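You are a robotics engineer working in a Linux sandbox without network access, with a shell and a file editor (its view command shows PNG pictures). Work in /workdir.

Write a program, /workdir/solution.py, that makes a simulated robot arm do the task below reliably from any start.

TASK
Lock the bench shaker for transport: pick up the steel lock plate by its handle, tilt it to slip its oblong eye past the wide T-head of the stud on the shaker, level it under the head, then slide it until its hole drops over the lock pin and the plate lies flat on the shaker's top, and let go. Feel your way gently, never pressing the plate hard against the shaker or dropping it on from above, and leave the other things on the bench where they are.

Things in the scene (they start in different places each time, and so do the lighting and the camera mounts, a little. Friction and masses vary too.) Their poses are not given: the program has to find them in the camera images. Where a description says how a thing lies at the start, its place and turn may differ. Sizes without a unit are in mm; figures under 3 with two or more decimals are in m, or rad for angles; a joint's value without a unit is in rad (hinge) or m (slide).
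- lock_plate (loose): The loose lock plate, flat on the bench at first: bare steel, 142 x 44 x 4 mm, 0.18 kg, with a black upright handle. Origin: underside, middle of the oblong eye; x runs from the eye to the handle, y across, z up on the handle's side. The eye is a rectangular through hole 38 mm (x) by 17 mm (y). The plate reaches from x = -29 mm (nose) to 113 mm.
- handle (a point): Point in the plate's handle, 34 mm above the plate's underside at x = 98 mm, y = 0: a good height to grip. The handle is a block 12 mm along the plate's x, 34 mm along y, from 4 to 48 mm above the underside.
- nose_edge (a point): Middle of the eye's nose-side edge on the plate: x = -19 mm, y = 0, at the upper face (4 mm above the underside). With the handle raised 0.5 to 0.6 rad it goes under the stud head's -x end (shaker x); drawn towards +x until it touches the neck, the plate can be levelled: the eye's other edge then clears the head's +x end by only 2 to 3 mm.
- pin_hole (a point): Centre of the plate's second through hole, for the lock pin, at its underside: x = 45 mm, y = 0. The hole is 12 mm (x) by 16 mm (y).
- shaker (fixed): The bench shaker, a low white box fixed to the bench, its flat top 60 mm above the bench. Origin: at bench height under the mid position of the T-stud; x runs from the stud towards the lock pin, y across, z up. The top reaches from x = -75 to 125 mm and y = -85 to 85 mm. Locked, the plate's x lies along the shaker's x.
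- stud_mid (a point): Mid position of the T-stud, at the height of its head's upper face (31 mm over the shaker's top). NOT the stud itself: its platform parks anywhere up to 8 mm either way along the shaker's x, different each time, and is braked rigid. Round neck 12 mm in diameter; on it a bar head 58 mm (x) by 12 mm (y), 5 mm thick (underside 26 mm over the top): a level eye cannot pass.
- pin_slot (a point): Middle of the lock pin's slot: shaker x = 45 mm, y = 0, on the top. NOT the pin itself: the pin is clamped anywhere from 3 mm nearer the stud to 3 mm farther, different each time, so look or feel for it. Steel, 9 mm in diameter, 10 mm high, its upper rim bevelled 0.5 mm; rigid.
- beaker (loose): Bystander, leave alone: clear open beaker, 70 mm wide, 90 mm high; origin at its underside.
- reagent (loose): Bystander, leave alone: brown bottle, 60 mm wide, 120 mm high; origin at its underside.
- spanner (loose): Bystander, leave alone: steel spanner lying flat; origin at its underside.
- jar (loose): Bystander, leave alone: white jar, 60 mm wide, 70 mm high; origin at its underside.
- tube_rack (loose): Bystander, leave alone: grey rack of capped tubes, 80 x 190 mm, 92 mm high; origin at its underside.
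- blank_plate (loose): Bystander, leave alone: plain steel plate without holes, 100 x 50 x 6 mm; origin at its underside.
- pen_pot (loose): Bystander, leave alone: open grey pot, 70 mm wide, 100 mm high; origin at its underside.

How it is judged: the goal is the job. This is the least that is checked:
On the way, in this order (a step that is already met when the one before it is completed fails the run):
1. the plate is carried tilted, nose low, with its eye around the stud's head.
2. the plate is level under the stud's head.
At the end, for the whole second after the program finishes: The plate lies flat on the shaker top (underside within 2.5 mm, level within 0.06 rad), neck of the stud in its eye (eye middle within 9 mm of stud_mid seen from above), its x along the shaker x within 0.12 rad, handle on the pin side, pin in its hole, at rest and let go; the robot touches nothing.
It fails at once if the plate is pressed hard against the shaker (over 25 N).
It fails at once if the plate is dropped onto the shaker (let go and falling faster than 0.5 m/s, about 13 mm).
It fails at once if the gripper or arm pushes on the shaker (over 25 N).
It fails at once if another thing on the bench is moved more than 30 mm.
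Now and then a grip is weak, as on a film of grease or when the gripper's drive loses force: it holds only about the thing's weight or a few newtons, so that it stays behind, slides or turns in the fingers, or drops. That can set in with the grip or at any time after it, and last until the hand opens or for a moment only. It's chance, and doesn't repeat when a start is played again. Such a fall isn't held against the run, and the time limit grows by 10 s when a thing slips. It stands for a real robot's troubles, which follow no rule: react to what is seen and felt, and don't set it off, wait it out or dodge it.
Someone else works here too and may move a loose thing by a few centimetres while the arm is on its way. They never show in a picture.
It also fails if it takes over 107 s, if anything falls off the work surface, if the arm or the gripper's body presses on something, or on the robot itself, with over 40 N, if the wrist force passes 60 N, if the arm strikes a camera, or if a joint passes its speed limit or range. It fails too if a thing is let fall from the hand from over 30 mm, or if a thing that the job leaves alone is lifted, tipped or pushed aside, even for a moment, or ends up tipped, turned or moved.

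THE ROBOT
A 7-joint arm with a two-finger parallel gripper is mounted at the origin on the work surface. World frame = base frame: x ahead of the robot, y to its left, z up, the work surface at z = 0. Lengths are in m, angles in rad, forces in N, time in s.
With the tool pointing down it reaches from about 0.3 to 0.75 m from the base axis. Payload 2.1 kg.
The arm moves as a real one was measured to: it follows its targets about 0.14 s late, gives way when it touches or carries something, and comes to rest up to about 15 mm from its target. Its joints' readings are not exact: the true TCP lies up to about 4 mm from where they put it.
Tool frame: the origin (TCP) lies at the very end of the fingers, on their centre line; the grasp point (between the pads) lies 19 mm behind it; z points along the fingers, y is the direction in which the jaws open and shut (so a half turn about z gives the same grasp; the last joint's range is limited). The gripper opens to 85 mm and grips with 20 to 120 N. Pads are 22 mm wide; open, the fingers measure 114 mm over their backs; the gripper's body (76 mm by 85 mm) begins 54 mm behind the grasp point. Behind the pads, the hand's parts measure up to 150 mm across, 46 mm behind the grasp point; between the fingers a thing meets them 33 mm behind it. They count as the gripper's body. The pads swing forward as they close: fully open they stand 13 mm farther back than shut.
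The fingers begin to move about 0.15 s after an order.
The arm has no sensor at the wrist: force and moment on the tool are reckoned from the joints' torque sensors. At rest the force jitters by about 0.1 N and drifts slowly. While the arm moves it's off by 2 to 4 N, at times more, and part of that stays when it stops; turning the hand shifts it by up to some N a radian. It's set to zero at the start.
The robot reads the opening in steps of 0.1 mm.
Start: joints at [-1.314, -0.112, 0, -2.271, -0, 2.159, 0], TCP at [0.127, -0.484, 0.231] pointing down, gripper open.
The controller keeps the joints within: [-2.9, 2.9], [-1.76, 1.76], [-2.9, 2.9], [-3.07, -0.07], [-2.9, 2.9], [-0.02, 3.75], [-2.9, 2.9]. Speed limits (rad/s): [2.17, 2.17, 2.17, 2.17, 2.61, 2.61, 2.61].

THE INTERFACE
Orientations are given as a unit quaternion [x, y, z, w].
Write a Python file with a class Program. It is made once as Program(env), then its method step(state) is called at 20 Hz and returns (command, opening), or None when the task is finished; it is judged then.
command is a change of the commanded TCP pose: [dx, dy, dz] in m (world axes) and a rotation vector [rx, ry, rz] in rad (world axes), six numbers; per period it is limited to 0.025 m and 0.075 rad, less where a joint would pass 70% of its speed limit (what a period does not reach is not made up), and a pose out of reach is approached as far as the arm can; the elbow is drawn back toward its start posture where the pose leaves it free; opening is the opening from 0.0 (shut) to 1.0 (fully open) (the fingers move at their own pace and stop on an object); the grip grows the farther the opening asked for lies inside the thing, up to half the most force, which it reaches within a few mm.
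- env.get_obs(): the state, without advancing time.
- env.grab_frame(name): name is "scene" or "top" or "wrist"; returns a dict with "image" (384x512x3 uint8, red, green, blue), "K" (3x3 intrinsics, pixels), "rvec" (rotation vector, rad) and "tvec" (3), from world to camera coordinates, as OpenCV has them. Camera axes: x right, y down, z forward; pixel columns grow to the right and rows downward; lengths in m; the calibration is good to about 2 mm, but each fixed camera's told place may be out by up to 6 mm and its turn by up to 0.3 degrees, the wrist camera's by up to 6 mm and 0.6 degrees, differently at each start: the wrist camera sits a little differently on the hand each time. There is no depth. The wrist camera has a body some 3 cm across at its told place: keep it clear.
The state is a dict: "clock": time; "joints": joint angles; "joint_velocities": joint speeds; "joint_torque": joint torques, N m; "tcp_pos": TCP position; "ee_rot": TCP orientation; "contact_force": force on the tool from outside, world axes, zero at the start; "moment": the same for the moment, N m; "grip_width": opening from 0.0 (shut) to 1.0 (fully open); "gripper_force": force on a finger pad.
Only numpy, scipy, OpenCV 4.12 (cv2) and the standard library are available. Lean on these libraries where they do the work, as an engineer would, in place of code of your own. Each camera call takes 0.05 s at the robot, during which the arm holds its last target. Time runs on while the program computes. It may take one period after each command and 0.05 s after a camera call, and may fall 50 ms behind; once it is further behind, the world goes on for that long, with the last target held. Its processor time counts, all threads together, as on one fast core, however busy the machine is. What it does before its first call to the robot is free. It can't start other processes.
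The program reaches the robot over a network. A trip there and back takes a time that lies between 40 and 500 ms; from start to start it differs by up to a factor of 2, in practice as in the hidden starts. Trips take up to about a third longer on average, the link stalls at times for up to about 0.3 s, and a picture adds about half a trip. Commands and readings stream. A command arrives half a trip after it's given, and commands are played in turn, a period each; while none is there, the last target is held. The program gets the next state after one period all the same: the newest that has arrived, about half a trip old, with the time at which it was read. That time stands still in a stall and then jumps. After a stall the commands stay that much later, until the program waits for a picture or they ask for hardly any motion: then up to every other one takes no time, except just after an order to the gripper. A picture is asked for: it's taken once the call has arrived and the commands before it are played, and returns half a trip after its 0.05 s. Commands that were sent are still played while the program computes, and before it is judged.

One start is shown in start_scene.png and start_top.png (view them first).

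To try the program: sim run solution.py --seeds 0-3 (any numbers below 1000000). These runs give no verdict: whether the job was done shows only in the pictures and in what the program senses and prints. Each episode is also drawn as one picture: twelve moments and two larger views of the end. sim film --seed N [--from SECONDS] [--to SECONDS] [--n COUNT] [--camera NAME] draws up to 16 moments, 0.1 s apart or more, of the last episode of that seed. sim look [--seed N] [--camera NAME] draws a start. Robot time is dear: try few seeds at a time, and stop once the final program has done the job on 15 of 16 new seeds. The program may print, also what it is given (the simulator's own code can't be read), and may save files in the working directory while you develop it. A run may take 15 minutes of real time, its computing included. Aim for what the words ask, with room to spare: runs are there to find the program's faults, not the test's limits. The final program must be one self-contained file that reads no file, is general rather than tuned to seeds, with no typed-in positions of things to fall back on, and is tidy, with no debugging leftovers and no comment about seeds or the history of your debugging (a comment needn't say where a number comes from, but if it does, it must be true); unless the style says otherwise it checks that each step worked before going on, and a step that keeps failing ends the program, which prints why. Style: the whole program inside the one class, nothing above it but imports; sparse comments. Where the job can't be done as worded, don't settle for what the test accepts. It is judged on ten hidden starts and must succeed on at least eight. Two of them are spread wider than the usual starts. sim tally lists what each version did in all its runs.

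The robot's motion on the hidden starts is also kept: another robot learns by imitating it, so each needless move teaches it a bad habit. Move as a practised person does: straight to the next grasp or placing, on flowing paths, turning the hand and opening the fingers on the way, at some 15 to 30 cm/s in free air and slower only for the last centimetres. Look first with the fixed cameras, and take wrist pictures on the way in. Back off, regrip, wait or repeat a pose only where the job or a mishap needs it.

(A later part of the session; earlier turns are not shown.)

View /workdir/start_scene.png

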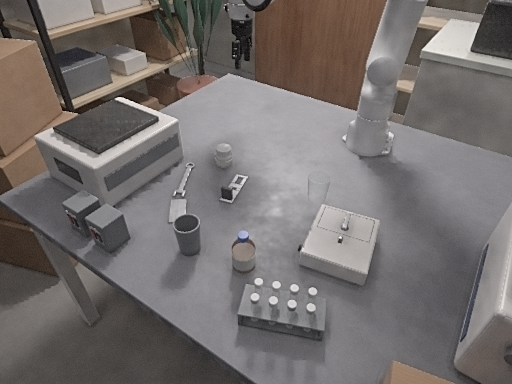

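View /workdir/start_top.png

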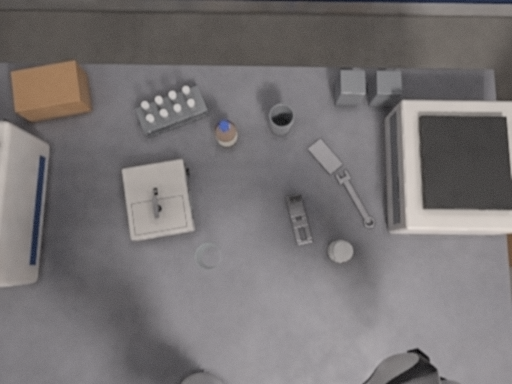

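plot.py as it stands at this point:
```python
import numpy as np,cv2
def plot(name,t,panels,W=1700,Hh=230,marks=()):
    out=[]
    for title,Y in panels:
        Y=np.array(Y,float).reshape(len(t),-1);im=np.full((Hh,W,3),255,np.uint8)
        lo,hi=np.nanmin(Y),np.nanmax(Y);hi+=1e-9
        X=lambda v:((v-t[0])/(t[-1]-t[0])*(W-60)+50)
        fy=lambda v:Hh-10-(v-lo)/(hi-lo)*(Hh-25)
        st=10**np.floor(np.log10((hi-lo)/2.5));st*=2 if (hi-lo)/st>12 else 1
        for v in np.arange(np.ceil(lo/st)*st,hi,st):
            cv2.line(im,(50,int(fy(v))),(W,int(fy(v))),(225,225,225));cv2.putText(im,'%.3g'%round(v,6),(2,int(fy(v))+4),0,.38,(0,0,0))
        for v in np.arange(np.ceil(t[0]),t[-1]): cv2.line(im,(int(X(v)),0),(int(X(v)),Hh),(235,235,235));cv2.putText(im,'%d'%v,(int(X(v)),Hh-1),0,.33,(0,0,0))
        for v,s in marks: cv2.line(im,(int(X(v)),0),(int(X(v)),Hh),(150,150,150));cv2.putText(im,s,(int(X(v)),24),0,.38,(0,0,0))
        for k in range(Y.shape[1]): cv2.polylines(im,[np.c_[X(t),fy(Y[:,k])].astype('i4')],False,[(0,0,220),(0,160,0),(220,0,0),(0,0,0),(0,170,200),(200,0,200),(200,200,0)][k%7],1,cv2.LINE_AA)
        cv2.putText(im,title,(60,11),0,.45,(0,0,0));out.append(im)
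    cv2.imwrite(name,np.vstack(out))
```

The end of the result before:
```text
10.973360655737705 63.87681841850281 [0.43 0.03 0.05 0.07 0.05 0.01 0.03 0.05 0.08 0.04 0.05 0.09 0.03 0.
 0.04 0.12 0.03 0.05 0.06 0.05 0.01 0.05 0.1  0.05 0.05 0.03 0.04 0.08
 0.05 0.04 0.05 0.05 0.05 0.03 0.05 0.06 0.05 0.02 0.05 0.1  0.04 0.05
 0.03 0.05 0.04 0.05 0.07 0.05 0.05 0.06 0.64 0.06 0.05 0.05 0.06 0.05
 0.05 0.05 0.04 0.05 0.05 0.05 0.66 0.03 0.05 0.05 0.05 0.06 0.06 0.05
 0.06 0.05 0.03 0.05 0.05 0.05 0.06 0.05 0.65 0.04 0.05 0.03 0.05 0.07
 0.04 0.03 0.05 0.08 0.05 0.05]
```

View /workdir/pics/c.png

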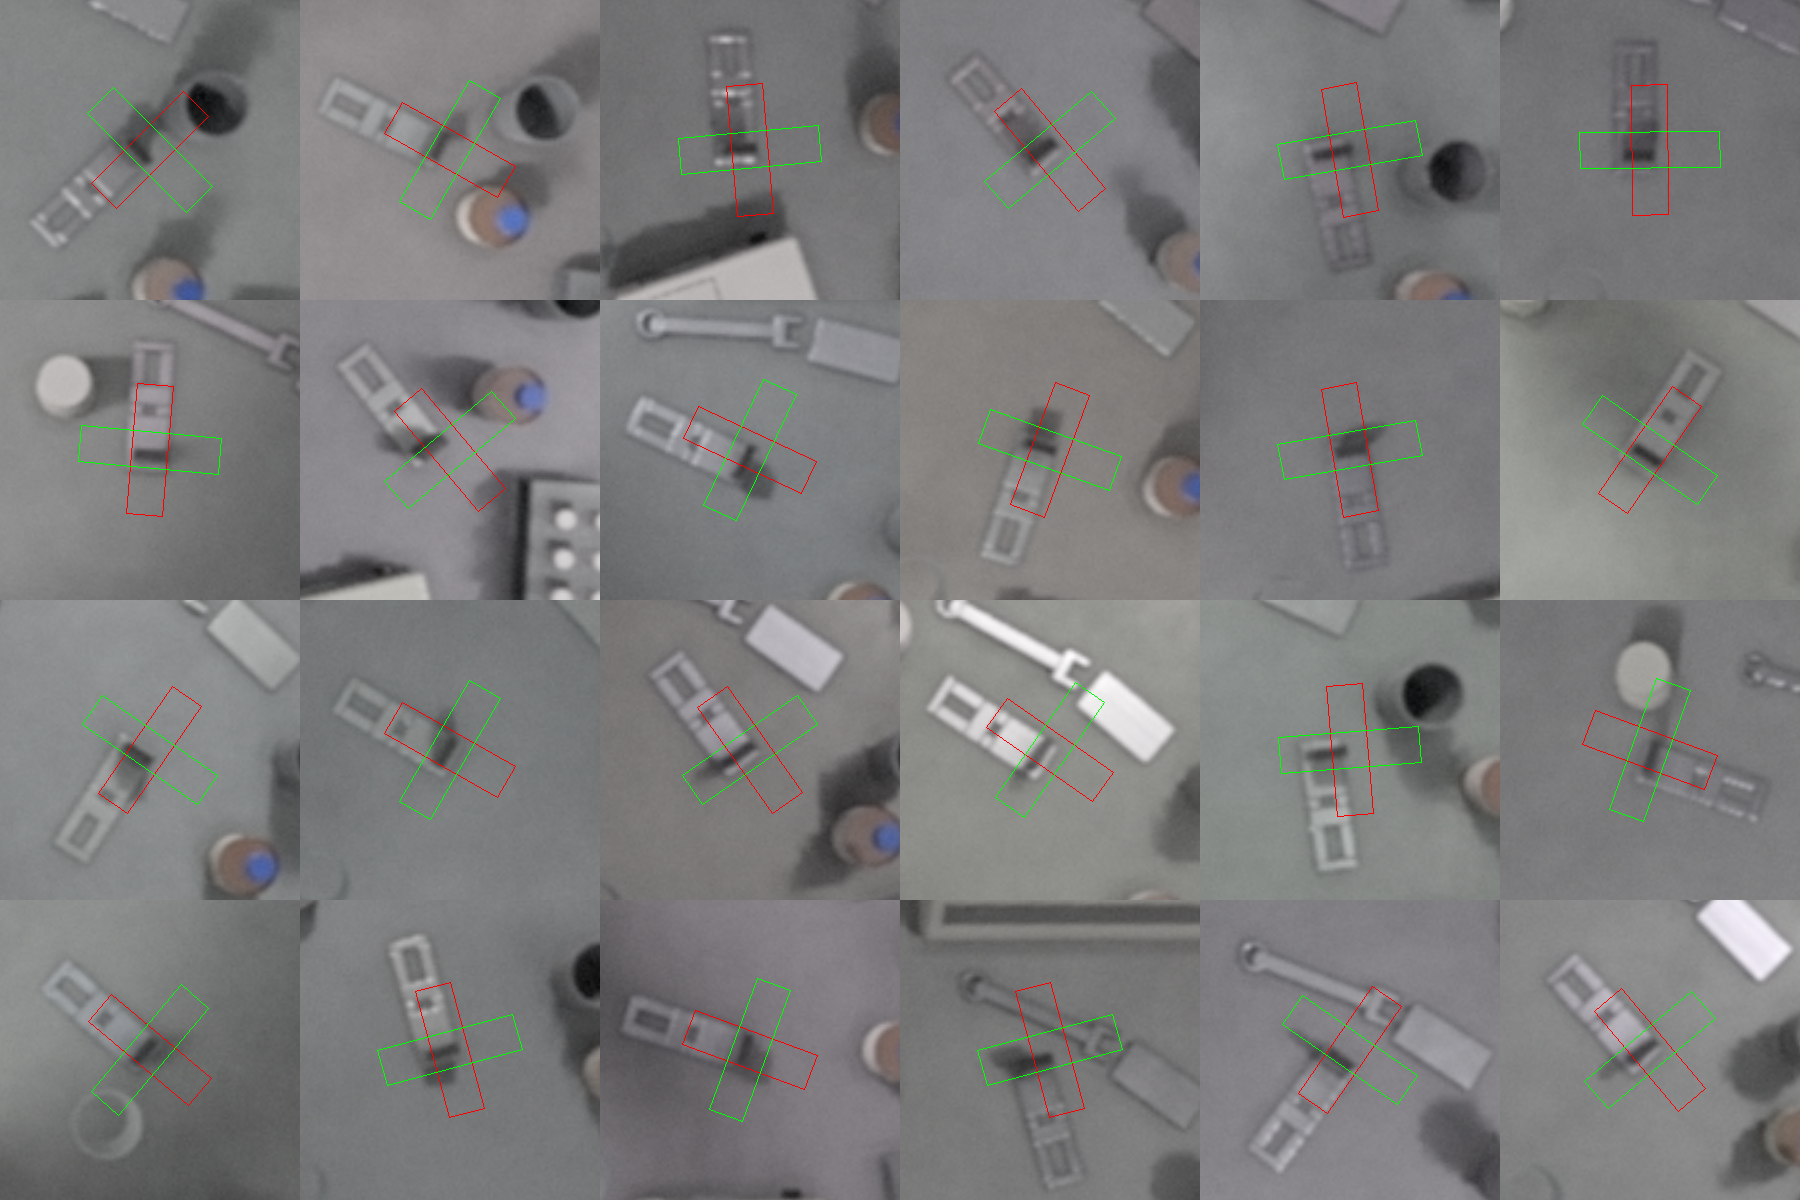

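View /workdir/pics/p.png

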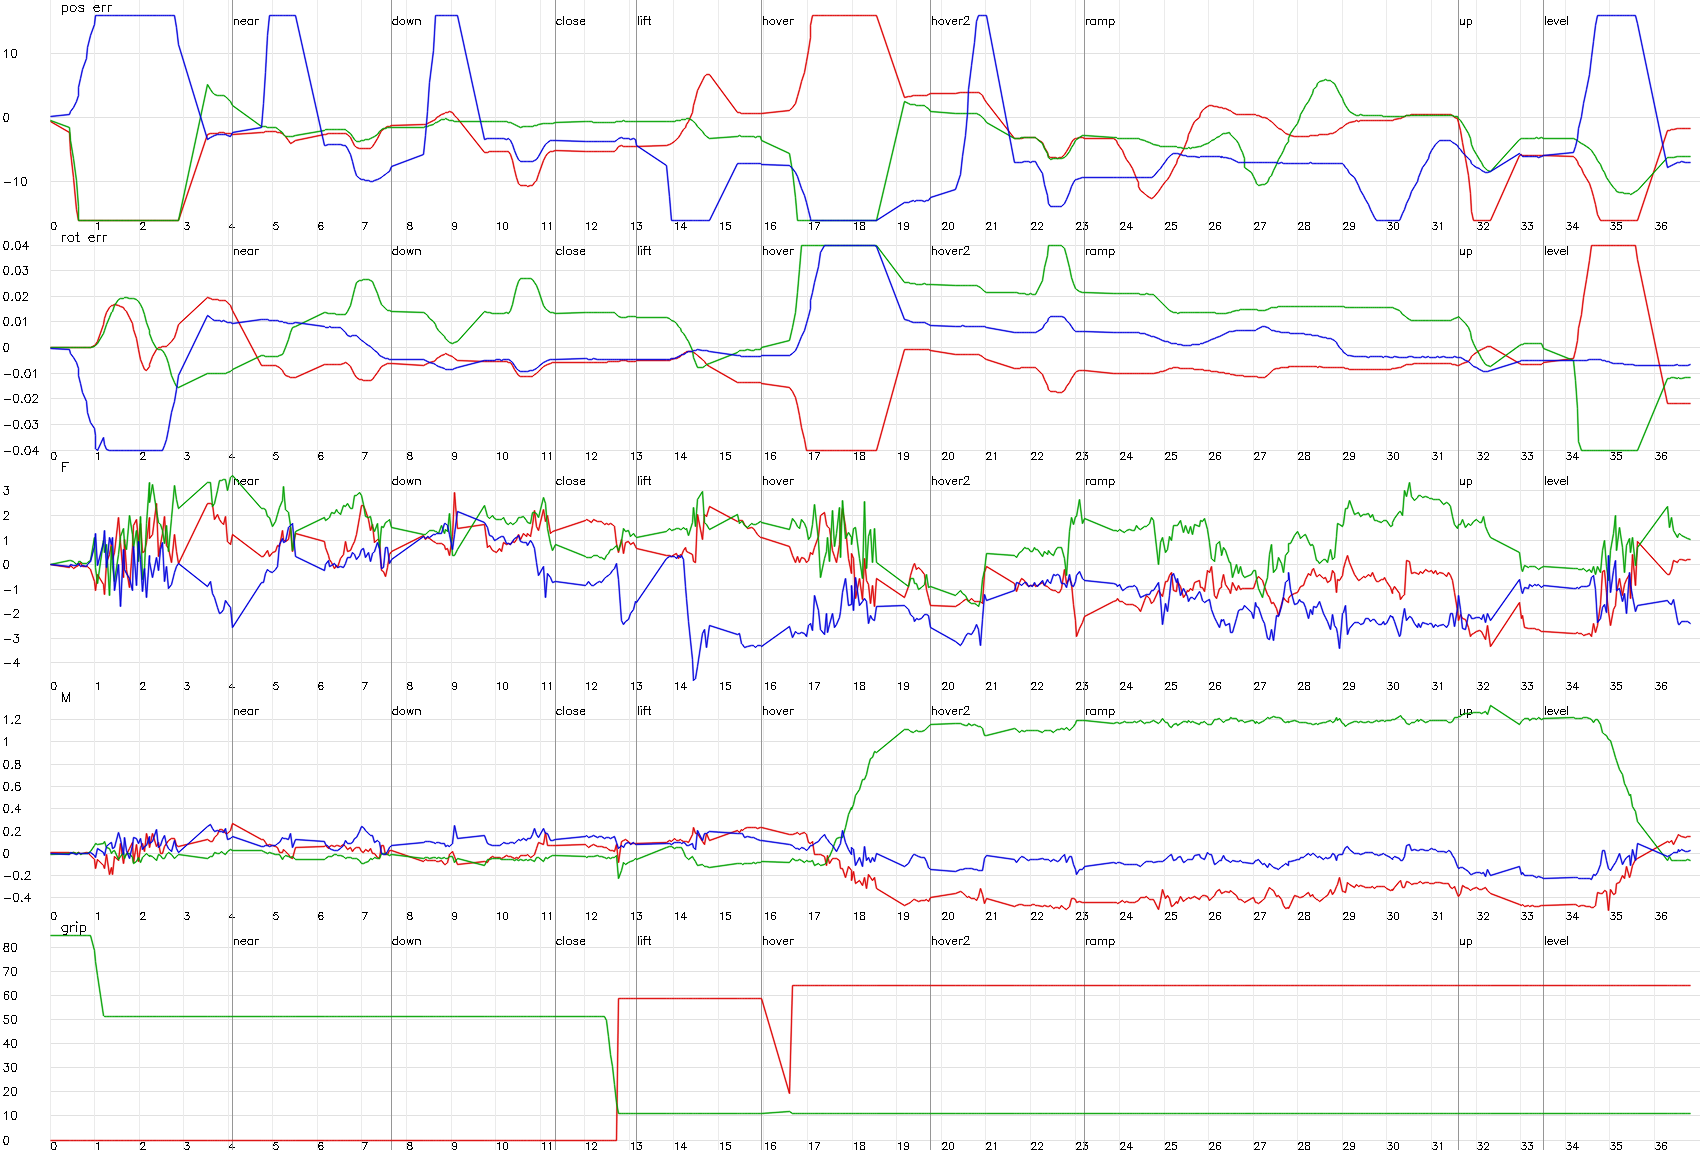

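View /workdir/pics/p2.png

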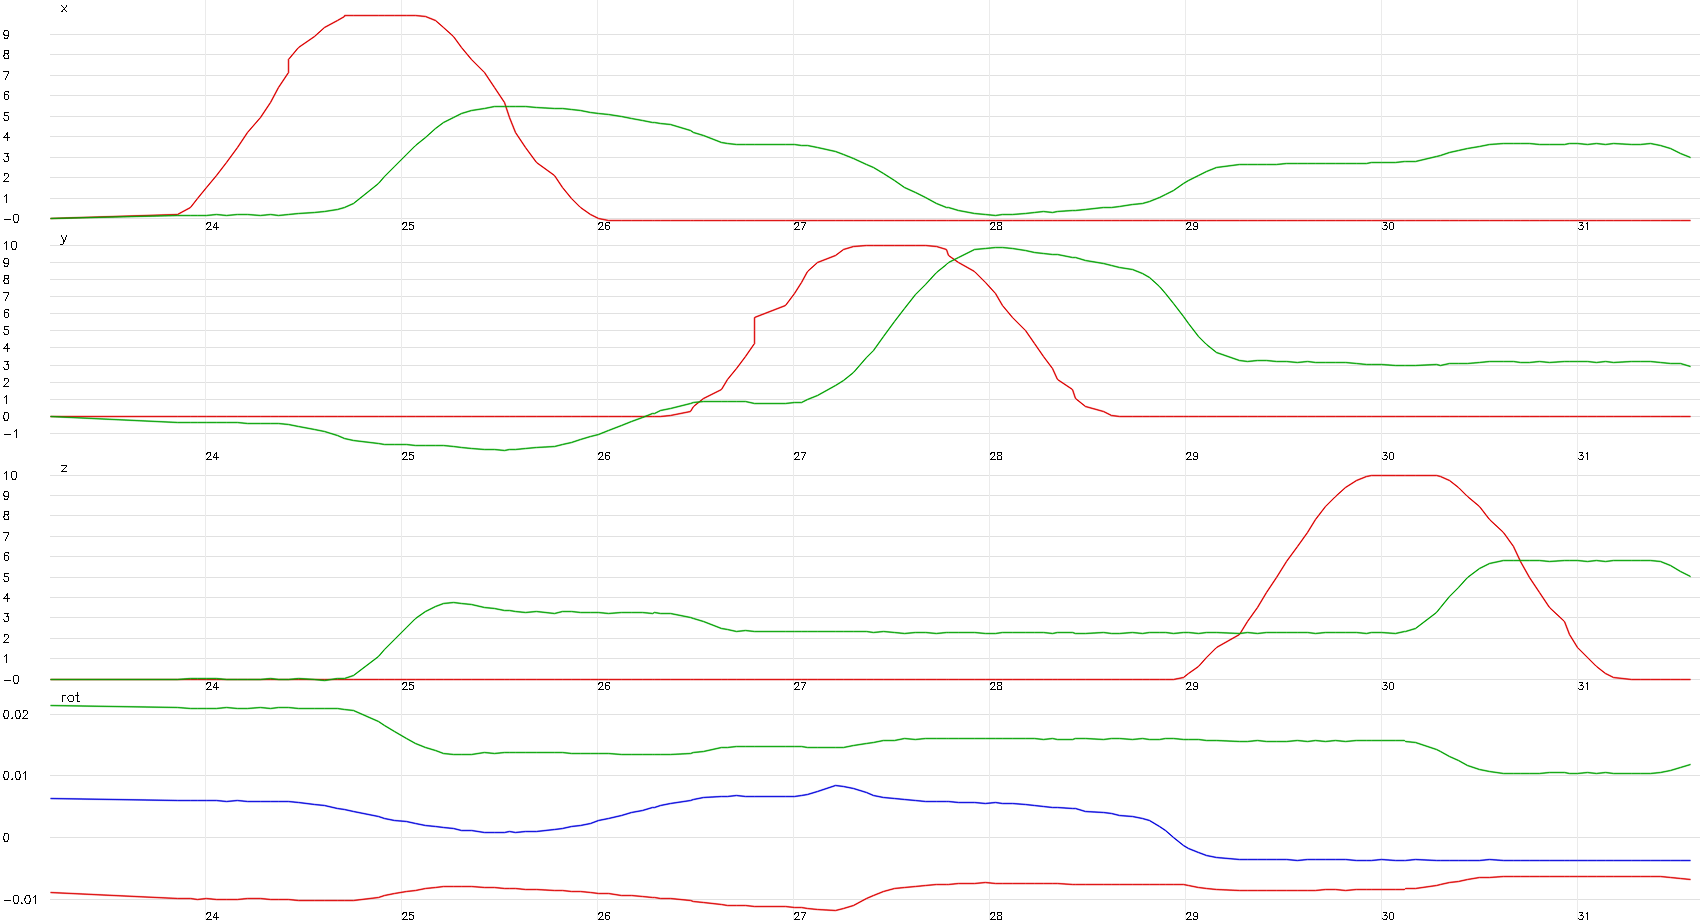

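```bash
cd /workdir; which gcc cc g++; cat > ident.py <<'E'
import pickle,numpy as np,sys
from scipy.spatial.transform import Rotation as R
from scipy.optimize import least_squares
from plot import plot
np.set_printoptions(precision=4,suppress=True,linewidth=170)
DH=[(0,.333,0),(0,0,-np.pi/2),(0,.316,np.pi/2),(.0825,0,np.pi/2),(-.0825,.384,-np.pi/2),(0,0,np.pi/2),(.088,0,np.pi/2)]
def fk(q,tool=np.eye(4)):
    T=np.eye(4);Z=[];O=[]
    for (a,d,al),t in zip(DH,q):
        c,s,ca,sa=np.cos(t),np.sin(t),np.cos(al),np.sin(al)
        T=T@np.array([[c,-s,0,a],[s*ca,c*ca,-sa,-d*sa],[s*sa,c*sa,ca,d*ca],[0,0,0,1]]);Z.append(T[:3,2]);O.append(T[:3,3])
    T=T@tool;Z=np.array(Z)
    return T,np.vstack([np.cross(Z,T[:3,3]-np.array(O)).T,Z.T])
def H(st):
    T=np.eye(4);T[:3,:3]=R.from_quat(st['ee_rot']).as_matrix();T[:3,3]=st['tcp_pos'];return T
def err(A,B): return np.r_[A[:3,3]-B[:3,3],R.from_matrix(A[:3,:3]@B[:3,:3].T).as_rotvec()]
if __name__=='__main__':
  for n in (1,10):
    log,fr=pickle.load(open(f'data/ex_{n}.pkl','rb'))
    for i in (0,100,300,450): print((np.linalg.inv(fk(log[i][0]['joints'])[0])@H(log[i][0]))[:3].ravel())
    tool=np.linalg.inv(fk(log[0][0]['joints'])[0])@H(log[0][0])
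    q0=log[0][0]['joints'];qd=q0.copy();Q=[];N=[]
    for l in log:
        for k in range(5):
            T,J=fk(qd,tool);Jp=np.linalg.pinv(J);qd=qd+Jp@err(l[1],T)+(np.eye(7)-Jp@J)@(q0-qd)*(.05 if k==0 else 0)
        Q.append(qd)
    Q=np.array(Q);q=np.array([l[0]['joints'] for l in log]);t=np.array([l[0]['clock'] for l in log])
    m=[(t[i],log[i][3]) for i in range(1,len(t)) if log[i][3]!=log[i-1][3]]
    v=np.array([l[0]['joint_velocities'] for l in log])
    plot(f'pics/p{n}.png',t,[('q%d'%(j+1),np.clip(np.c_[Q[:,j]-q[:,j],v[:,j]/3],-.04,.04)) for j in range(7)],Hh=170,marks=m)
    print([round(float(l[0]['gripper_force'])) for l in log[::10]])
E
python3 ident.py
```

View /workdir/pics/p10.png

```text
[ 1.      0.      0.      0.      0.      1.     -0.     -0.      0.      0.      1.      0.2804]
[ 1.     -0.     -0.     -0.      0.      1.     -0.     -0.      0.      0.      1.      0.2804]
[ 1.     -0.     -0.     -0.      0.      1.      0.     -0.      0.      0.      1.      0.2804]
[ 1.     -0.     -0.     -0.      0.      1.      0.      0.      0.     -0.      1.      0.2804]
[0, 0, 0, 0, 0, 0, 0, 0, 0, 0, 0, 0, 0, 0, 0, 0, 0, 0, 59, 59, 59, 59, 64, 64, 64, 64, 64, 64, 64, 64, 64, 64, 64, 64, 64, 64, 64, 64, 64, 64, 64, 64, 64, 64, 64, 64, 64, 64, 64, 64, 64, 64, 64, 64]
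[ 1.      0.      0.      0.     -0.      1.     -0.     -0.      0.      0.      1.      0.2804]
[ 1.     -0.      0.      0.      0.      1.     -0.     -0.     -0.      0.      1.      0.2804]
[ 1.     -0.      0.      0.      0.      1.     -0.     -0.     -0.      0.      1.      0.2804]
[ 1.     -0.      0.      0.      0.      1.     -0.     -0.     -0.      0.      1.      0.2804]
[0, 0, 0, 0, 0, 0, 0, 0, 0, 0, 0, 0, 0, 0, 0, 0, 0, 0, 58, 58, 58, 58, 58, 58, 58, 58, 58, 58, 58, 58, 58, 58, 58, 58, 58, 58, 58, 58, 58, 58, 58, 58, 58, 58, 58, 58, 58, 58, 58, 58, 58, 58, 58, 58]
which: no gcc in (/usr/local/sbin:/usr/local/bin:/usr/sbin:/usr/bin:/sbin:/bin)
which: no cc in (/usr/local/sbin:/usr/local/bin:/usr/sbin:/usr/bin:/sbin:/bin)
which: no g++ in (/usr/local/sbin:/usr/local/bin:/usr/sbin:/usr/bin:/sbin:/bin)
```

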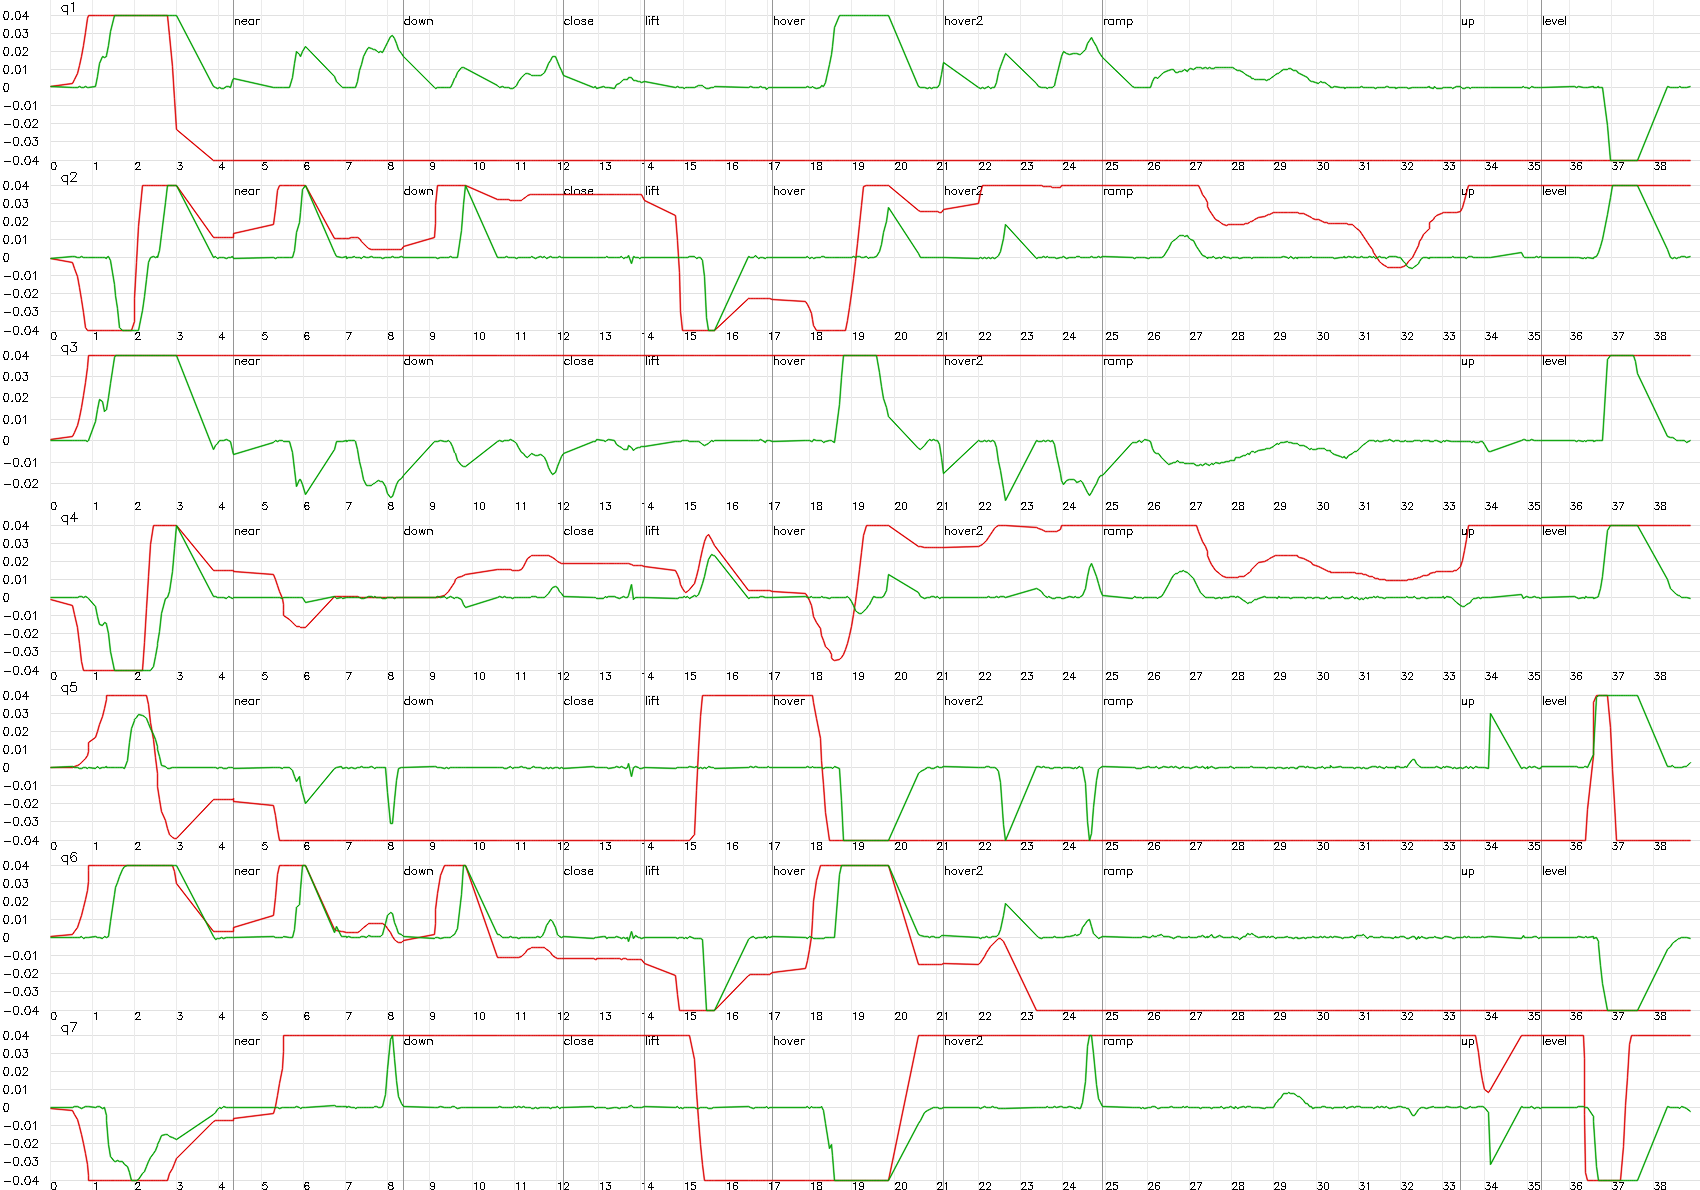

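```bash
cd /workdir; cat > id2.py <<'E'
from ident import *
tool=np.eye(4);tool[2,3]=.2804
P=[]
for n in (1,10):
    log,fr=pickle.load(open(f'data/ex_{n}.pkl','rb'))
    q=np.array([l[0]['joints'] for l in log]);q0=q[0];t=np.arange(len(q))*.05
    r=[]
    for x in q:
        v=np.linalg.svd(fk(x,tool)[1])[2][-1];v*=np.sign(v[0]);r.append(v@(q0-x))
    mv=[0]+[np.linalg.norm(err(a[1],b[1]))>1e-9 for a,b in zip(log[1:],log)]
    P+=[('null',np.c_[r,np.array(mv)*.1]),('q',q[:,[0,2,4]]),('Z',np.array([l[0]['joint_torque'] for l in log])[:,[0,2,4,6]])]
plot('pics/p.png',t,P,Hh=200)
E
python3 id2.py
```

View /workdir/pics/p.png

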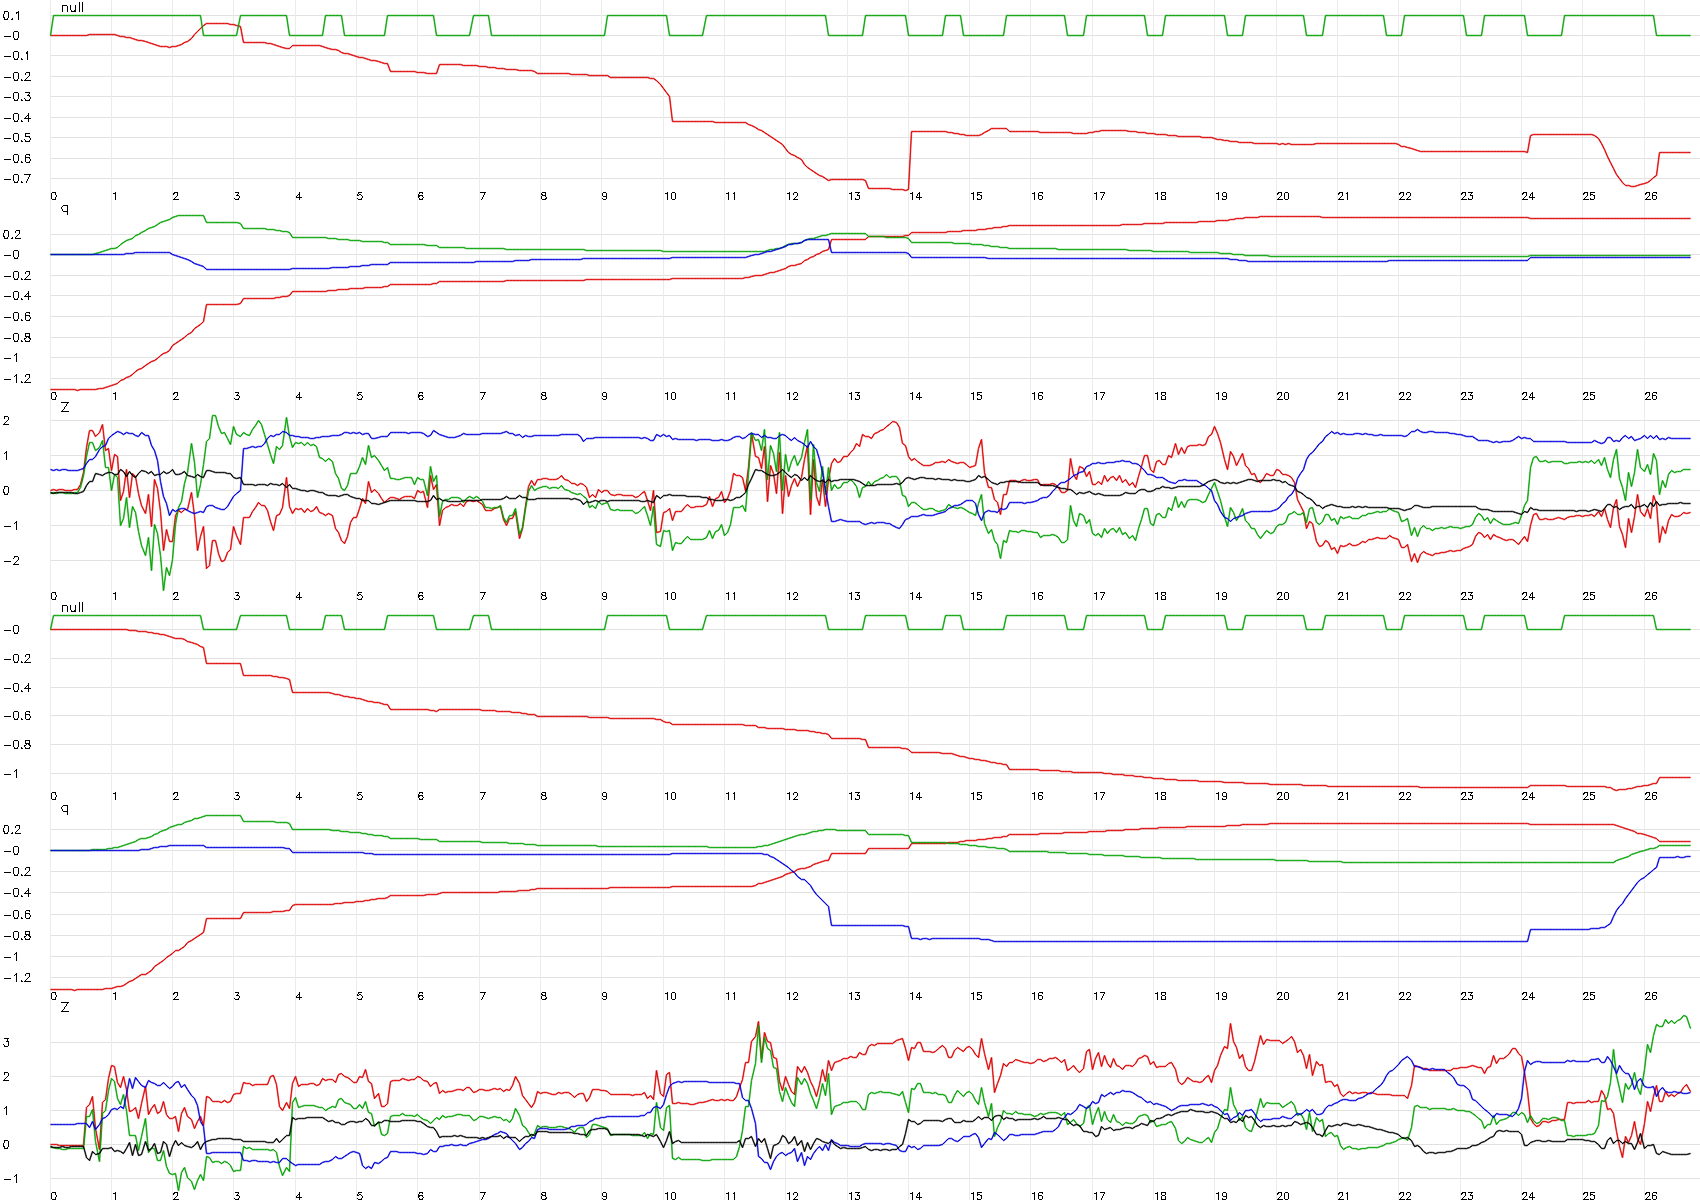

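```bash
cd /workdir; cat > id3.py <<'E'
from ident import *
tool=np.eye(4);tool[2,3]=.2804
D=[pickle.load(open(f'data/ex_{n}.pkl','rb')) for n in (1,10)]
def targets(log,w):
    q0=log[0][0]['joints'];qd=q0.copy();Q=[]
    for l in log:
        for k in range(2):
            T,J=fk(qd,tool);Jp=np.linalg.pinv(J);qd=qd+Jp@err(l[1],T)+((np.eye(7)-Jp@J)@(w*(q0-qd)) if k==0 else 0)
        Q.append(qd)
    return np.array(Q)
def res(w):
    r=[]
    for log,fr in D:
        Q=targets(log,w)
        for t,f,i in fr[:-1]: r.append(Q[i-1]-log[i][0]['joints'])
    return np.array(r)
if __name__=='__main__':
    s=least_squares(lambda w:res(w).ravel(),[0,.02,.02,.02,.02,.02,0],x_scale=.01,max_nfev=8)
    print(s.x);print(res(s.x)*1e3)
E
time python3 id3.py
```

```text
[-0.0002  0.0613  0.0241 -0.3485  0.022   0.0262 -0.0005]
[[ 139.8666  189.9334  -36.4602  254.6597  -71.673   -87.7033  106.8209]
 [  20.3203    6.5033  -16.689    23.6816  -10.9775  -21.6921   18.1683]
 [  10.4345   89.0389  -13.498   -12.4976   -9.1529  106.633    16.2955]
 [  -9.7187  -18.5708   10.4001  -10.9454    7.5714    4.8858  -10.0072]
 [  -6.6528   79.7241    4.9876    4.849   -11.3278   75.4279   -1.9978]
 [  -8.6709   -0.4591   10.1667    6.5146    3.2001    4.6867   -7.9221]
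 [  -3.5507   -1.1478    4.3478    5.3318    7.7984    4.1438  -11.0223]
 [  -0.3348 -144.7787    2.0224   24.1095   16.2457 -176.2426  -11.2286]
 [   0.3636   -9.6347   -0.474     5.7706   16.8971  -18.8449  -13.2593]
 [  72.9802  -58.9447   28.0917  -96.4187 -155.6688  164.9838  283.5864]
 [  11.2999  -39.0262  -11.3366  -24.1924  -27.8477    9.5797   35.2434]
 [  15.5038   39.4182  -24.3881  -29.8887  -88.0481   90.6821   82.9827]
 [  -2.5359  -10.8582    0.2481    0.1118  -37.3133   12.2559   41.6944]
 [ -23.5701   51.106    27.3198  106.2002   53.2893  -62.0616  -58.3101]
 [ -17.9463    3.0094   22.2448   22.393    32.2871  -15.7107  -31.7205]
 [ -11.3881  170.8661   14.3258  279.0206   26.8225 -266.673   -25.8108]
 [ 107.4641  146.8385   39.2868  112.3883  -42.9076   29.8219  -25.8002]
 [  22.4106   12.5791  -24.1301   15.0564  -22.2452    3.5338   -3.5565]
 [   7.8296  161.0696  -15.2829  -17.8293  -88.8955  176.8622   51.5958]
 [ -13.1136  -12.4049   13.2862   -2.4747  -37.9333    3.3782   40.8699]
 [ -12.9217  125.335     6.3857    5.4023  -37.4233  115.6346   26.9628]
 [   0.2916    8.7188   -1.3823   10.4098  -20.5793    7.7879   14.9886]
 [   6.8976    8.602    -7.2121    9.1092   -4.8746    7.569     3.7173]
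 [   4.947  -279.8842   -0.9313   28.6142   41.7033 -304.339   -29.8334]
 [   6.4053  -15.5187   -6.6251    3.6159   29.2089  -19.9728  -25.6798]
 [  47.2066   77.3101   10.3969   83.8374 -209.575    99.603  -105.4436]
 [  19.3645    7.0488  -20.5856   19.5796  -23.832     8.3458   -0.9866]
 [  20.2935   74.4721  -38.1001   23.0975 -158.421    56.9405  134.8287]
 [  -3.2071    7.3378    3.2399   19.7926  -39.0759    7.2526   41.3616]
 [ -25.694    36.1805   13.6126   63.902   132.1915  -12.5435 -148.3882]
 [  -9.1154    4.4305   11.0517   20.7688   24.8222  -11.9436  -26.7353]
 [ -72.8419  179.495    62.9718  288.6926  108.2551 -277.6986 -114.0167]]

real	0m20.145s
user	0m20.172s
sys	0m0.142s
```

```bash
cd /workdir; sed -i "s/log\[i\]\[0\]\['joints'\])/log[i+1][0]['joints'])/" id3.py; cat > id4.py <<'E'
from id3 import *
for m in ([0,1,1,1,1,1,0],[0,0,1,0,1,0,0],[0,0,1,0,0,0,0]):
    m=np.array(m);s=least_squares(lambda w:res(w*m)[1::2].ravel(),[.025],x_scale=.01,max_nfev=6);print(m,s.x,s.cost)
E
time python3 id4.py
cat > id5.py <<'E'
from id3 import *
import sys
def prep(log,fr):
    Q=targets(log,np.array([0,1,1,1,1,1,0])*W)
    t=np.array([l[0]['clock'] for l in log]);q=np.array([l[0]['joints'] for l in log])
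    # nominal issue time of each command: blocks restart after each picture
    starts=sorted({0}|{i for _,_,i in fr if i<len(log)});ti=np.zeros(len(log))
    for a,b in zip(starts,starts[1:]+[len(log)]):
        k=np.arange(a+1,b);ti[a:b]=np.percentile(t[k]-.05*(k-a),70)+.05*np.arange(b-a)
    tt=np.arange(0,t[-1],.05)
    qi=np.array([np.interp(tt,t,q[:,j]) for j in range(7)]).T
    Js=np.array([fk(x,tool)[1] for x in qi]);held=np.interp(tt,t,[l[0]['gripper_force']>5 for l in log])*(np.interp(tt,t,[l[0]['tcp_pos'][2] for l in log])>.017)
    Rs=np.array([fk(x,tool)[0][:3,:3] for x in qi])
    return dict(Q=Q,t=t,q=q,ti=ti,tt=tt,Js=Js,held=held,Rs=Rs,log=log)
def sim(d,P,delay,side):
    # P: (n,params) batch
    n=len(P);kx,kr=P[:,0],P[:,1];kq=P[:,2:9];f=P[:,9:16];tau=P[:,16];m=P[:,17]
    Kx=np.stack([kx]*3+[kr]*3,1);q=np.tile(d['q'][0],(n,1));out=[];v=np.zeros((n,7))
    Qd=np.array([[np.interp(d['tt']-dl,d['ti'],d['Q'][:,j]) for j in range(7)] for dl in delay]).transpose(2,0,1)
    for k,J in enumerate(d['Js']):
        K=np.einsum('ai,na,aj->nij',J,Kx,J)+kq[:,:,None]*np.eye(7)
        r=d['Rs'][k]@np.array([0,side*.045,0]);F=np.array([0,0,-1.]);w=J.T@np.r_[F,np.cross(r,F)]*d['held'][k]
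        b=np.einsum('nij,nj->ni',K,Qd[k]-q)+m[:,None]*w;A=K*(1+tau/.05)[:,None,None]
        for it in range(25):
            for j in range(7):
                g=b[:,j]-(A[:,j]*v).sum(1)+A[:,j,j]*v[:,j]
                v[:,j]=np.sign(g)*np.maximum(abs(g)-f[:,j],0)/A[:,j,j]
        q=q+v;out.append(q)
    return np.array(out)
W=.025
if __name__=='__main__':
  ds=[prep(*x) for x in D]
  x0=np.array([600,15,40,30,50,25,35,25,10,1,1,1,1,.8,.4,.4,.12,1.77,.45,.55])
  def resid(X):
    X=np.exp(X);out=[]
    for i,d in enumerate(ds):
        S=sim(d,X,X[:,18+i],(1,-1)[i]);u=d['t']/.05;k=np.minimum(u.astype(int),len(S)-2);a=(u-k)[:,None,None]
        e=S[k]*(1-a)+S[k+1]*a-d['q'][:,None]
        J=d['Js'][k];v=np.array([l[0]['joint_velocities'] for l in d['log']]);sp=np.linalg.norm(np.einsum('tij,tj->ti',J,v)*[1,1,1,.2,.2,.2],axis=1)
        c=np.einsum('tij,tnj->tni',J,e)*np.array([1,1,1,.15,.15,.15])*1e3
        d['c']=c[:,0];d['sp']=sp
        out.append((np.concatenate([c,e*30],2)/(1+sp/.01)[:,None,None]).transpose(1,0,2).reshape(len(X),-1))
    out.append((np.log(X)-np.log(x0))*np.r_[np.ones(17)*3,30,1,1])
    return np.hstack(out)
  def jac(x):
    r=resid(np.vstack([x,x+np.eye(len(x))*.01]));return ((r[1:]-r[0])/.01).T
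  s=least_squares(lambda x:resid(x[None])[0],np.log(x0),jac,loss='soft_l1',max_nfev=25)
  print(np.exp(s.x),s.cost);resid(s.x[None])
  for d in ds: print(np.sqrt((d['c'][d['sp']<.01]**2).mean(0)))
  plot('pics/p.png',ds[0]['t'],[('e',np.clip(d['c'][:,a:a+3],-4,4)) for d in ds for a in (0,3)])
E
time python3 id5.py
```

```text
[0 1 1 1 1 1 0] [0.0303] 0.01947853986328541
[0 0 1 0 1 0 0] [0.0307] 0.02258320491068265
[0 0 1 0 0 0 0] [0.0389] 0.047077152414009414
[158.1948   0.4932 312.6246  10.4752 155.4797   4.4998  27.3384  34.2006   0.2852   1.4975   0.333    0.7638   0.2752   0.8679   0.657    0.0114   0.0563   1.7959
   0.5176   0.6011] 2420.961980273037
[1.3385 1.2241 3.6287 0.7425 0.4499 0.3729]
[1.6877 1.0308 3.1511 0.4105 0.4077 0.5141]

real	0m12.743s
user	0m13.040s
sys	0m0.135s

real	1m41.485s
user	1m48.949s
sys	0m0.119s
```

```bash
cd /workdir; cat > id6.py <<'E'
from id5 import *
import id5
id5.W=.03
for n,x in zip((1,10),D):
    d=prep(*x);t=d['t'];dl={1:.5,10:.6}[n]
    Qd=np.array([np.interp(t-dl,d['ti'],d['Q'][:,j]) for j in range(7)]).T
    v=np.array([l[0]['joint_velocities'] for l in d['log']])
    plot(f'pics/p{n}.png',t,[('q%d'%(j+1),np.clip(np.c_[Qd[:,j]-d['q'][:,j],v[:,j]/2],-.05,.05)) for j in range(7)],Hh=170)
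E
python3 id6.py
```

View /workdir/pics/p1.png

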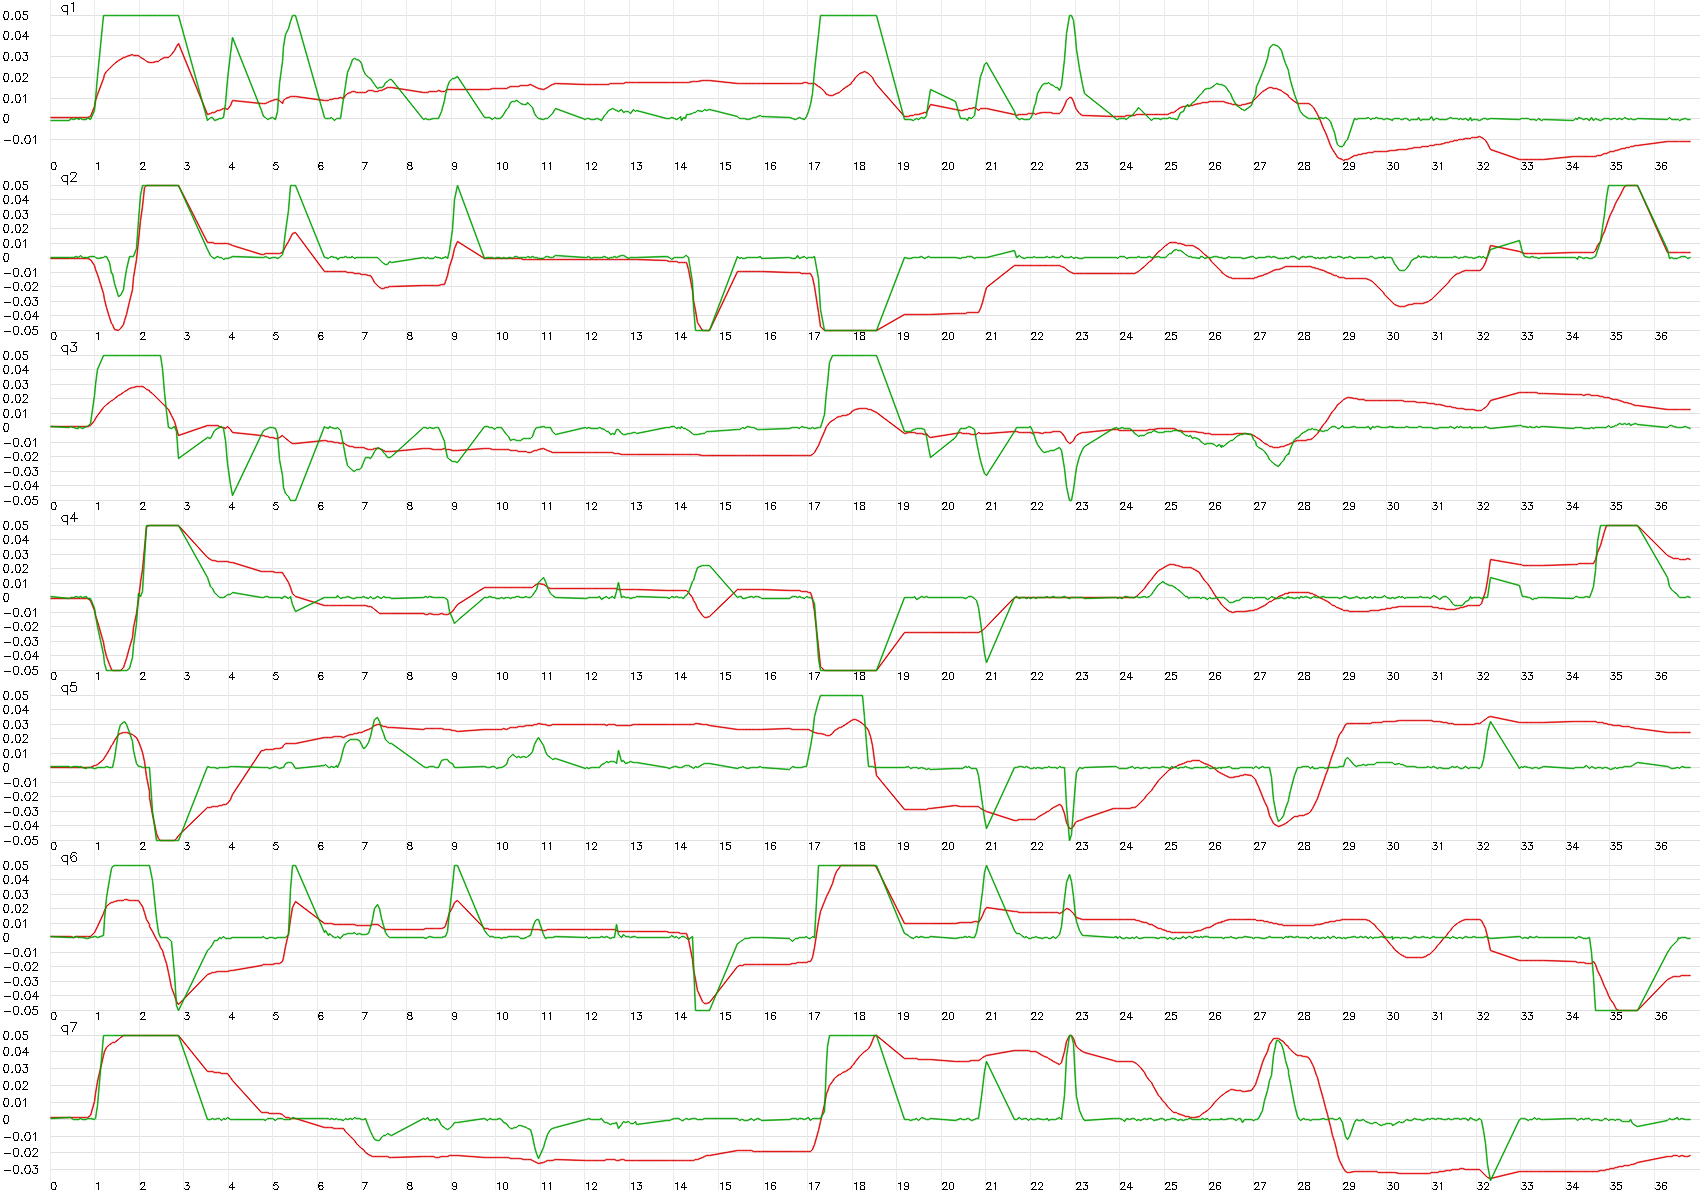

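```bash
cd /workdir; sed -i 's/^W=.025/W=.03/; s/+m\[:,None\]\*w;/+m[:,None]*w+np.log(P[:,20+7*(side<0):27+7*(side<0)]);/; s/1.77,.45,.55\])/1.77,.5,.6]+[1]*14)/; s/np.ones(17)\*3,30,1,1\]/np.ones(17)*6,30,1,1,np.ones(14)*6]/; s/max_nfev=25/max_nfev=40/; s/range(25)/range(40)/' id5.py; sed -i "s/loss='soft_l1'/loss='soft_l1',f_scale=2/" id5.py; time python3 id5.py
```

View /workdir/pics/p.png

```text
[294.3542   3.4432 360.8456  16.6599 286.4407  25.6281  33.9721  35.5163   2.4143   1.93     0.7003   1.6229   0.703    1.1283   0.7777   0.0936   0.0584   1.6003
   0.5187   0.6141   0.6061   3.2311   0.7979   0.363    1.252    0.9761   0.9777   0.9414   2.8985   0.7054   0.3848   1.0748   0.9791   0.9806] 1530.657230614923
[1.1891 0.8493 1.9895 0.5187 0.4255 0.2558]
[0.9801 0.8915 2.0827 0.367  0.3029 0.18  ]

real	2m59.830s
user	3m14.575s
sys	0m0.203s
```

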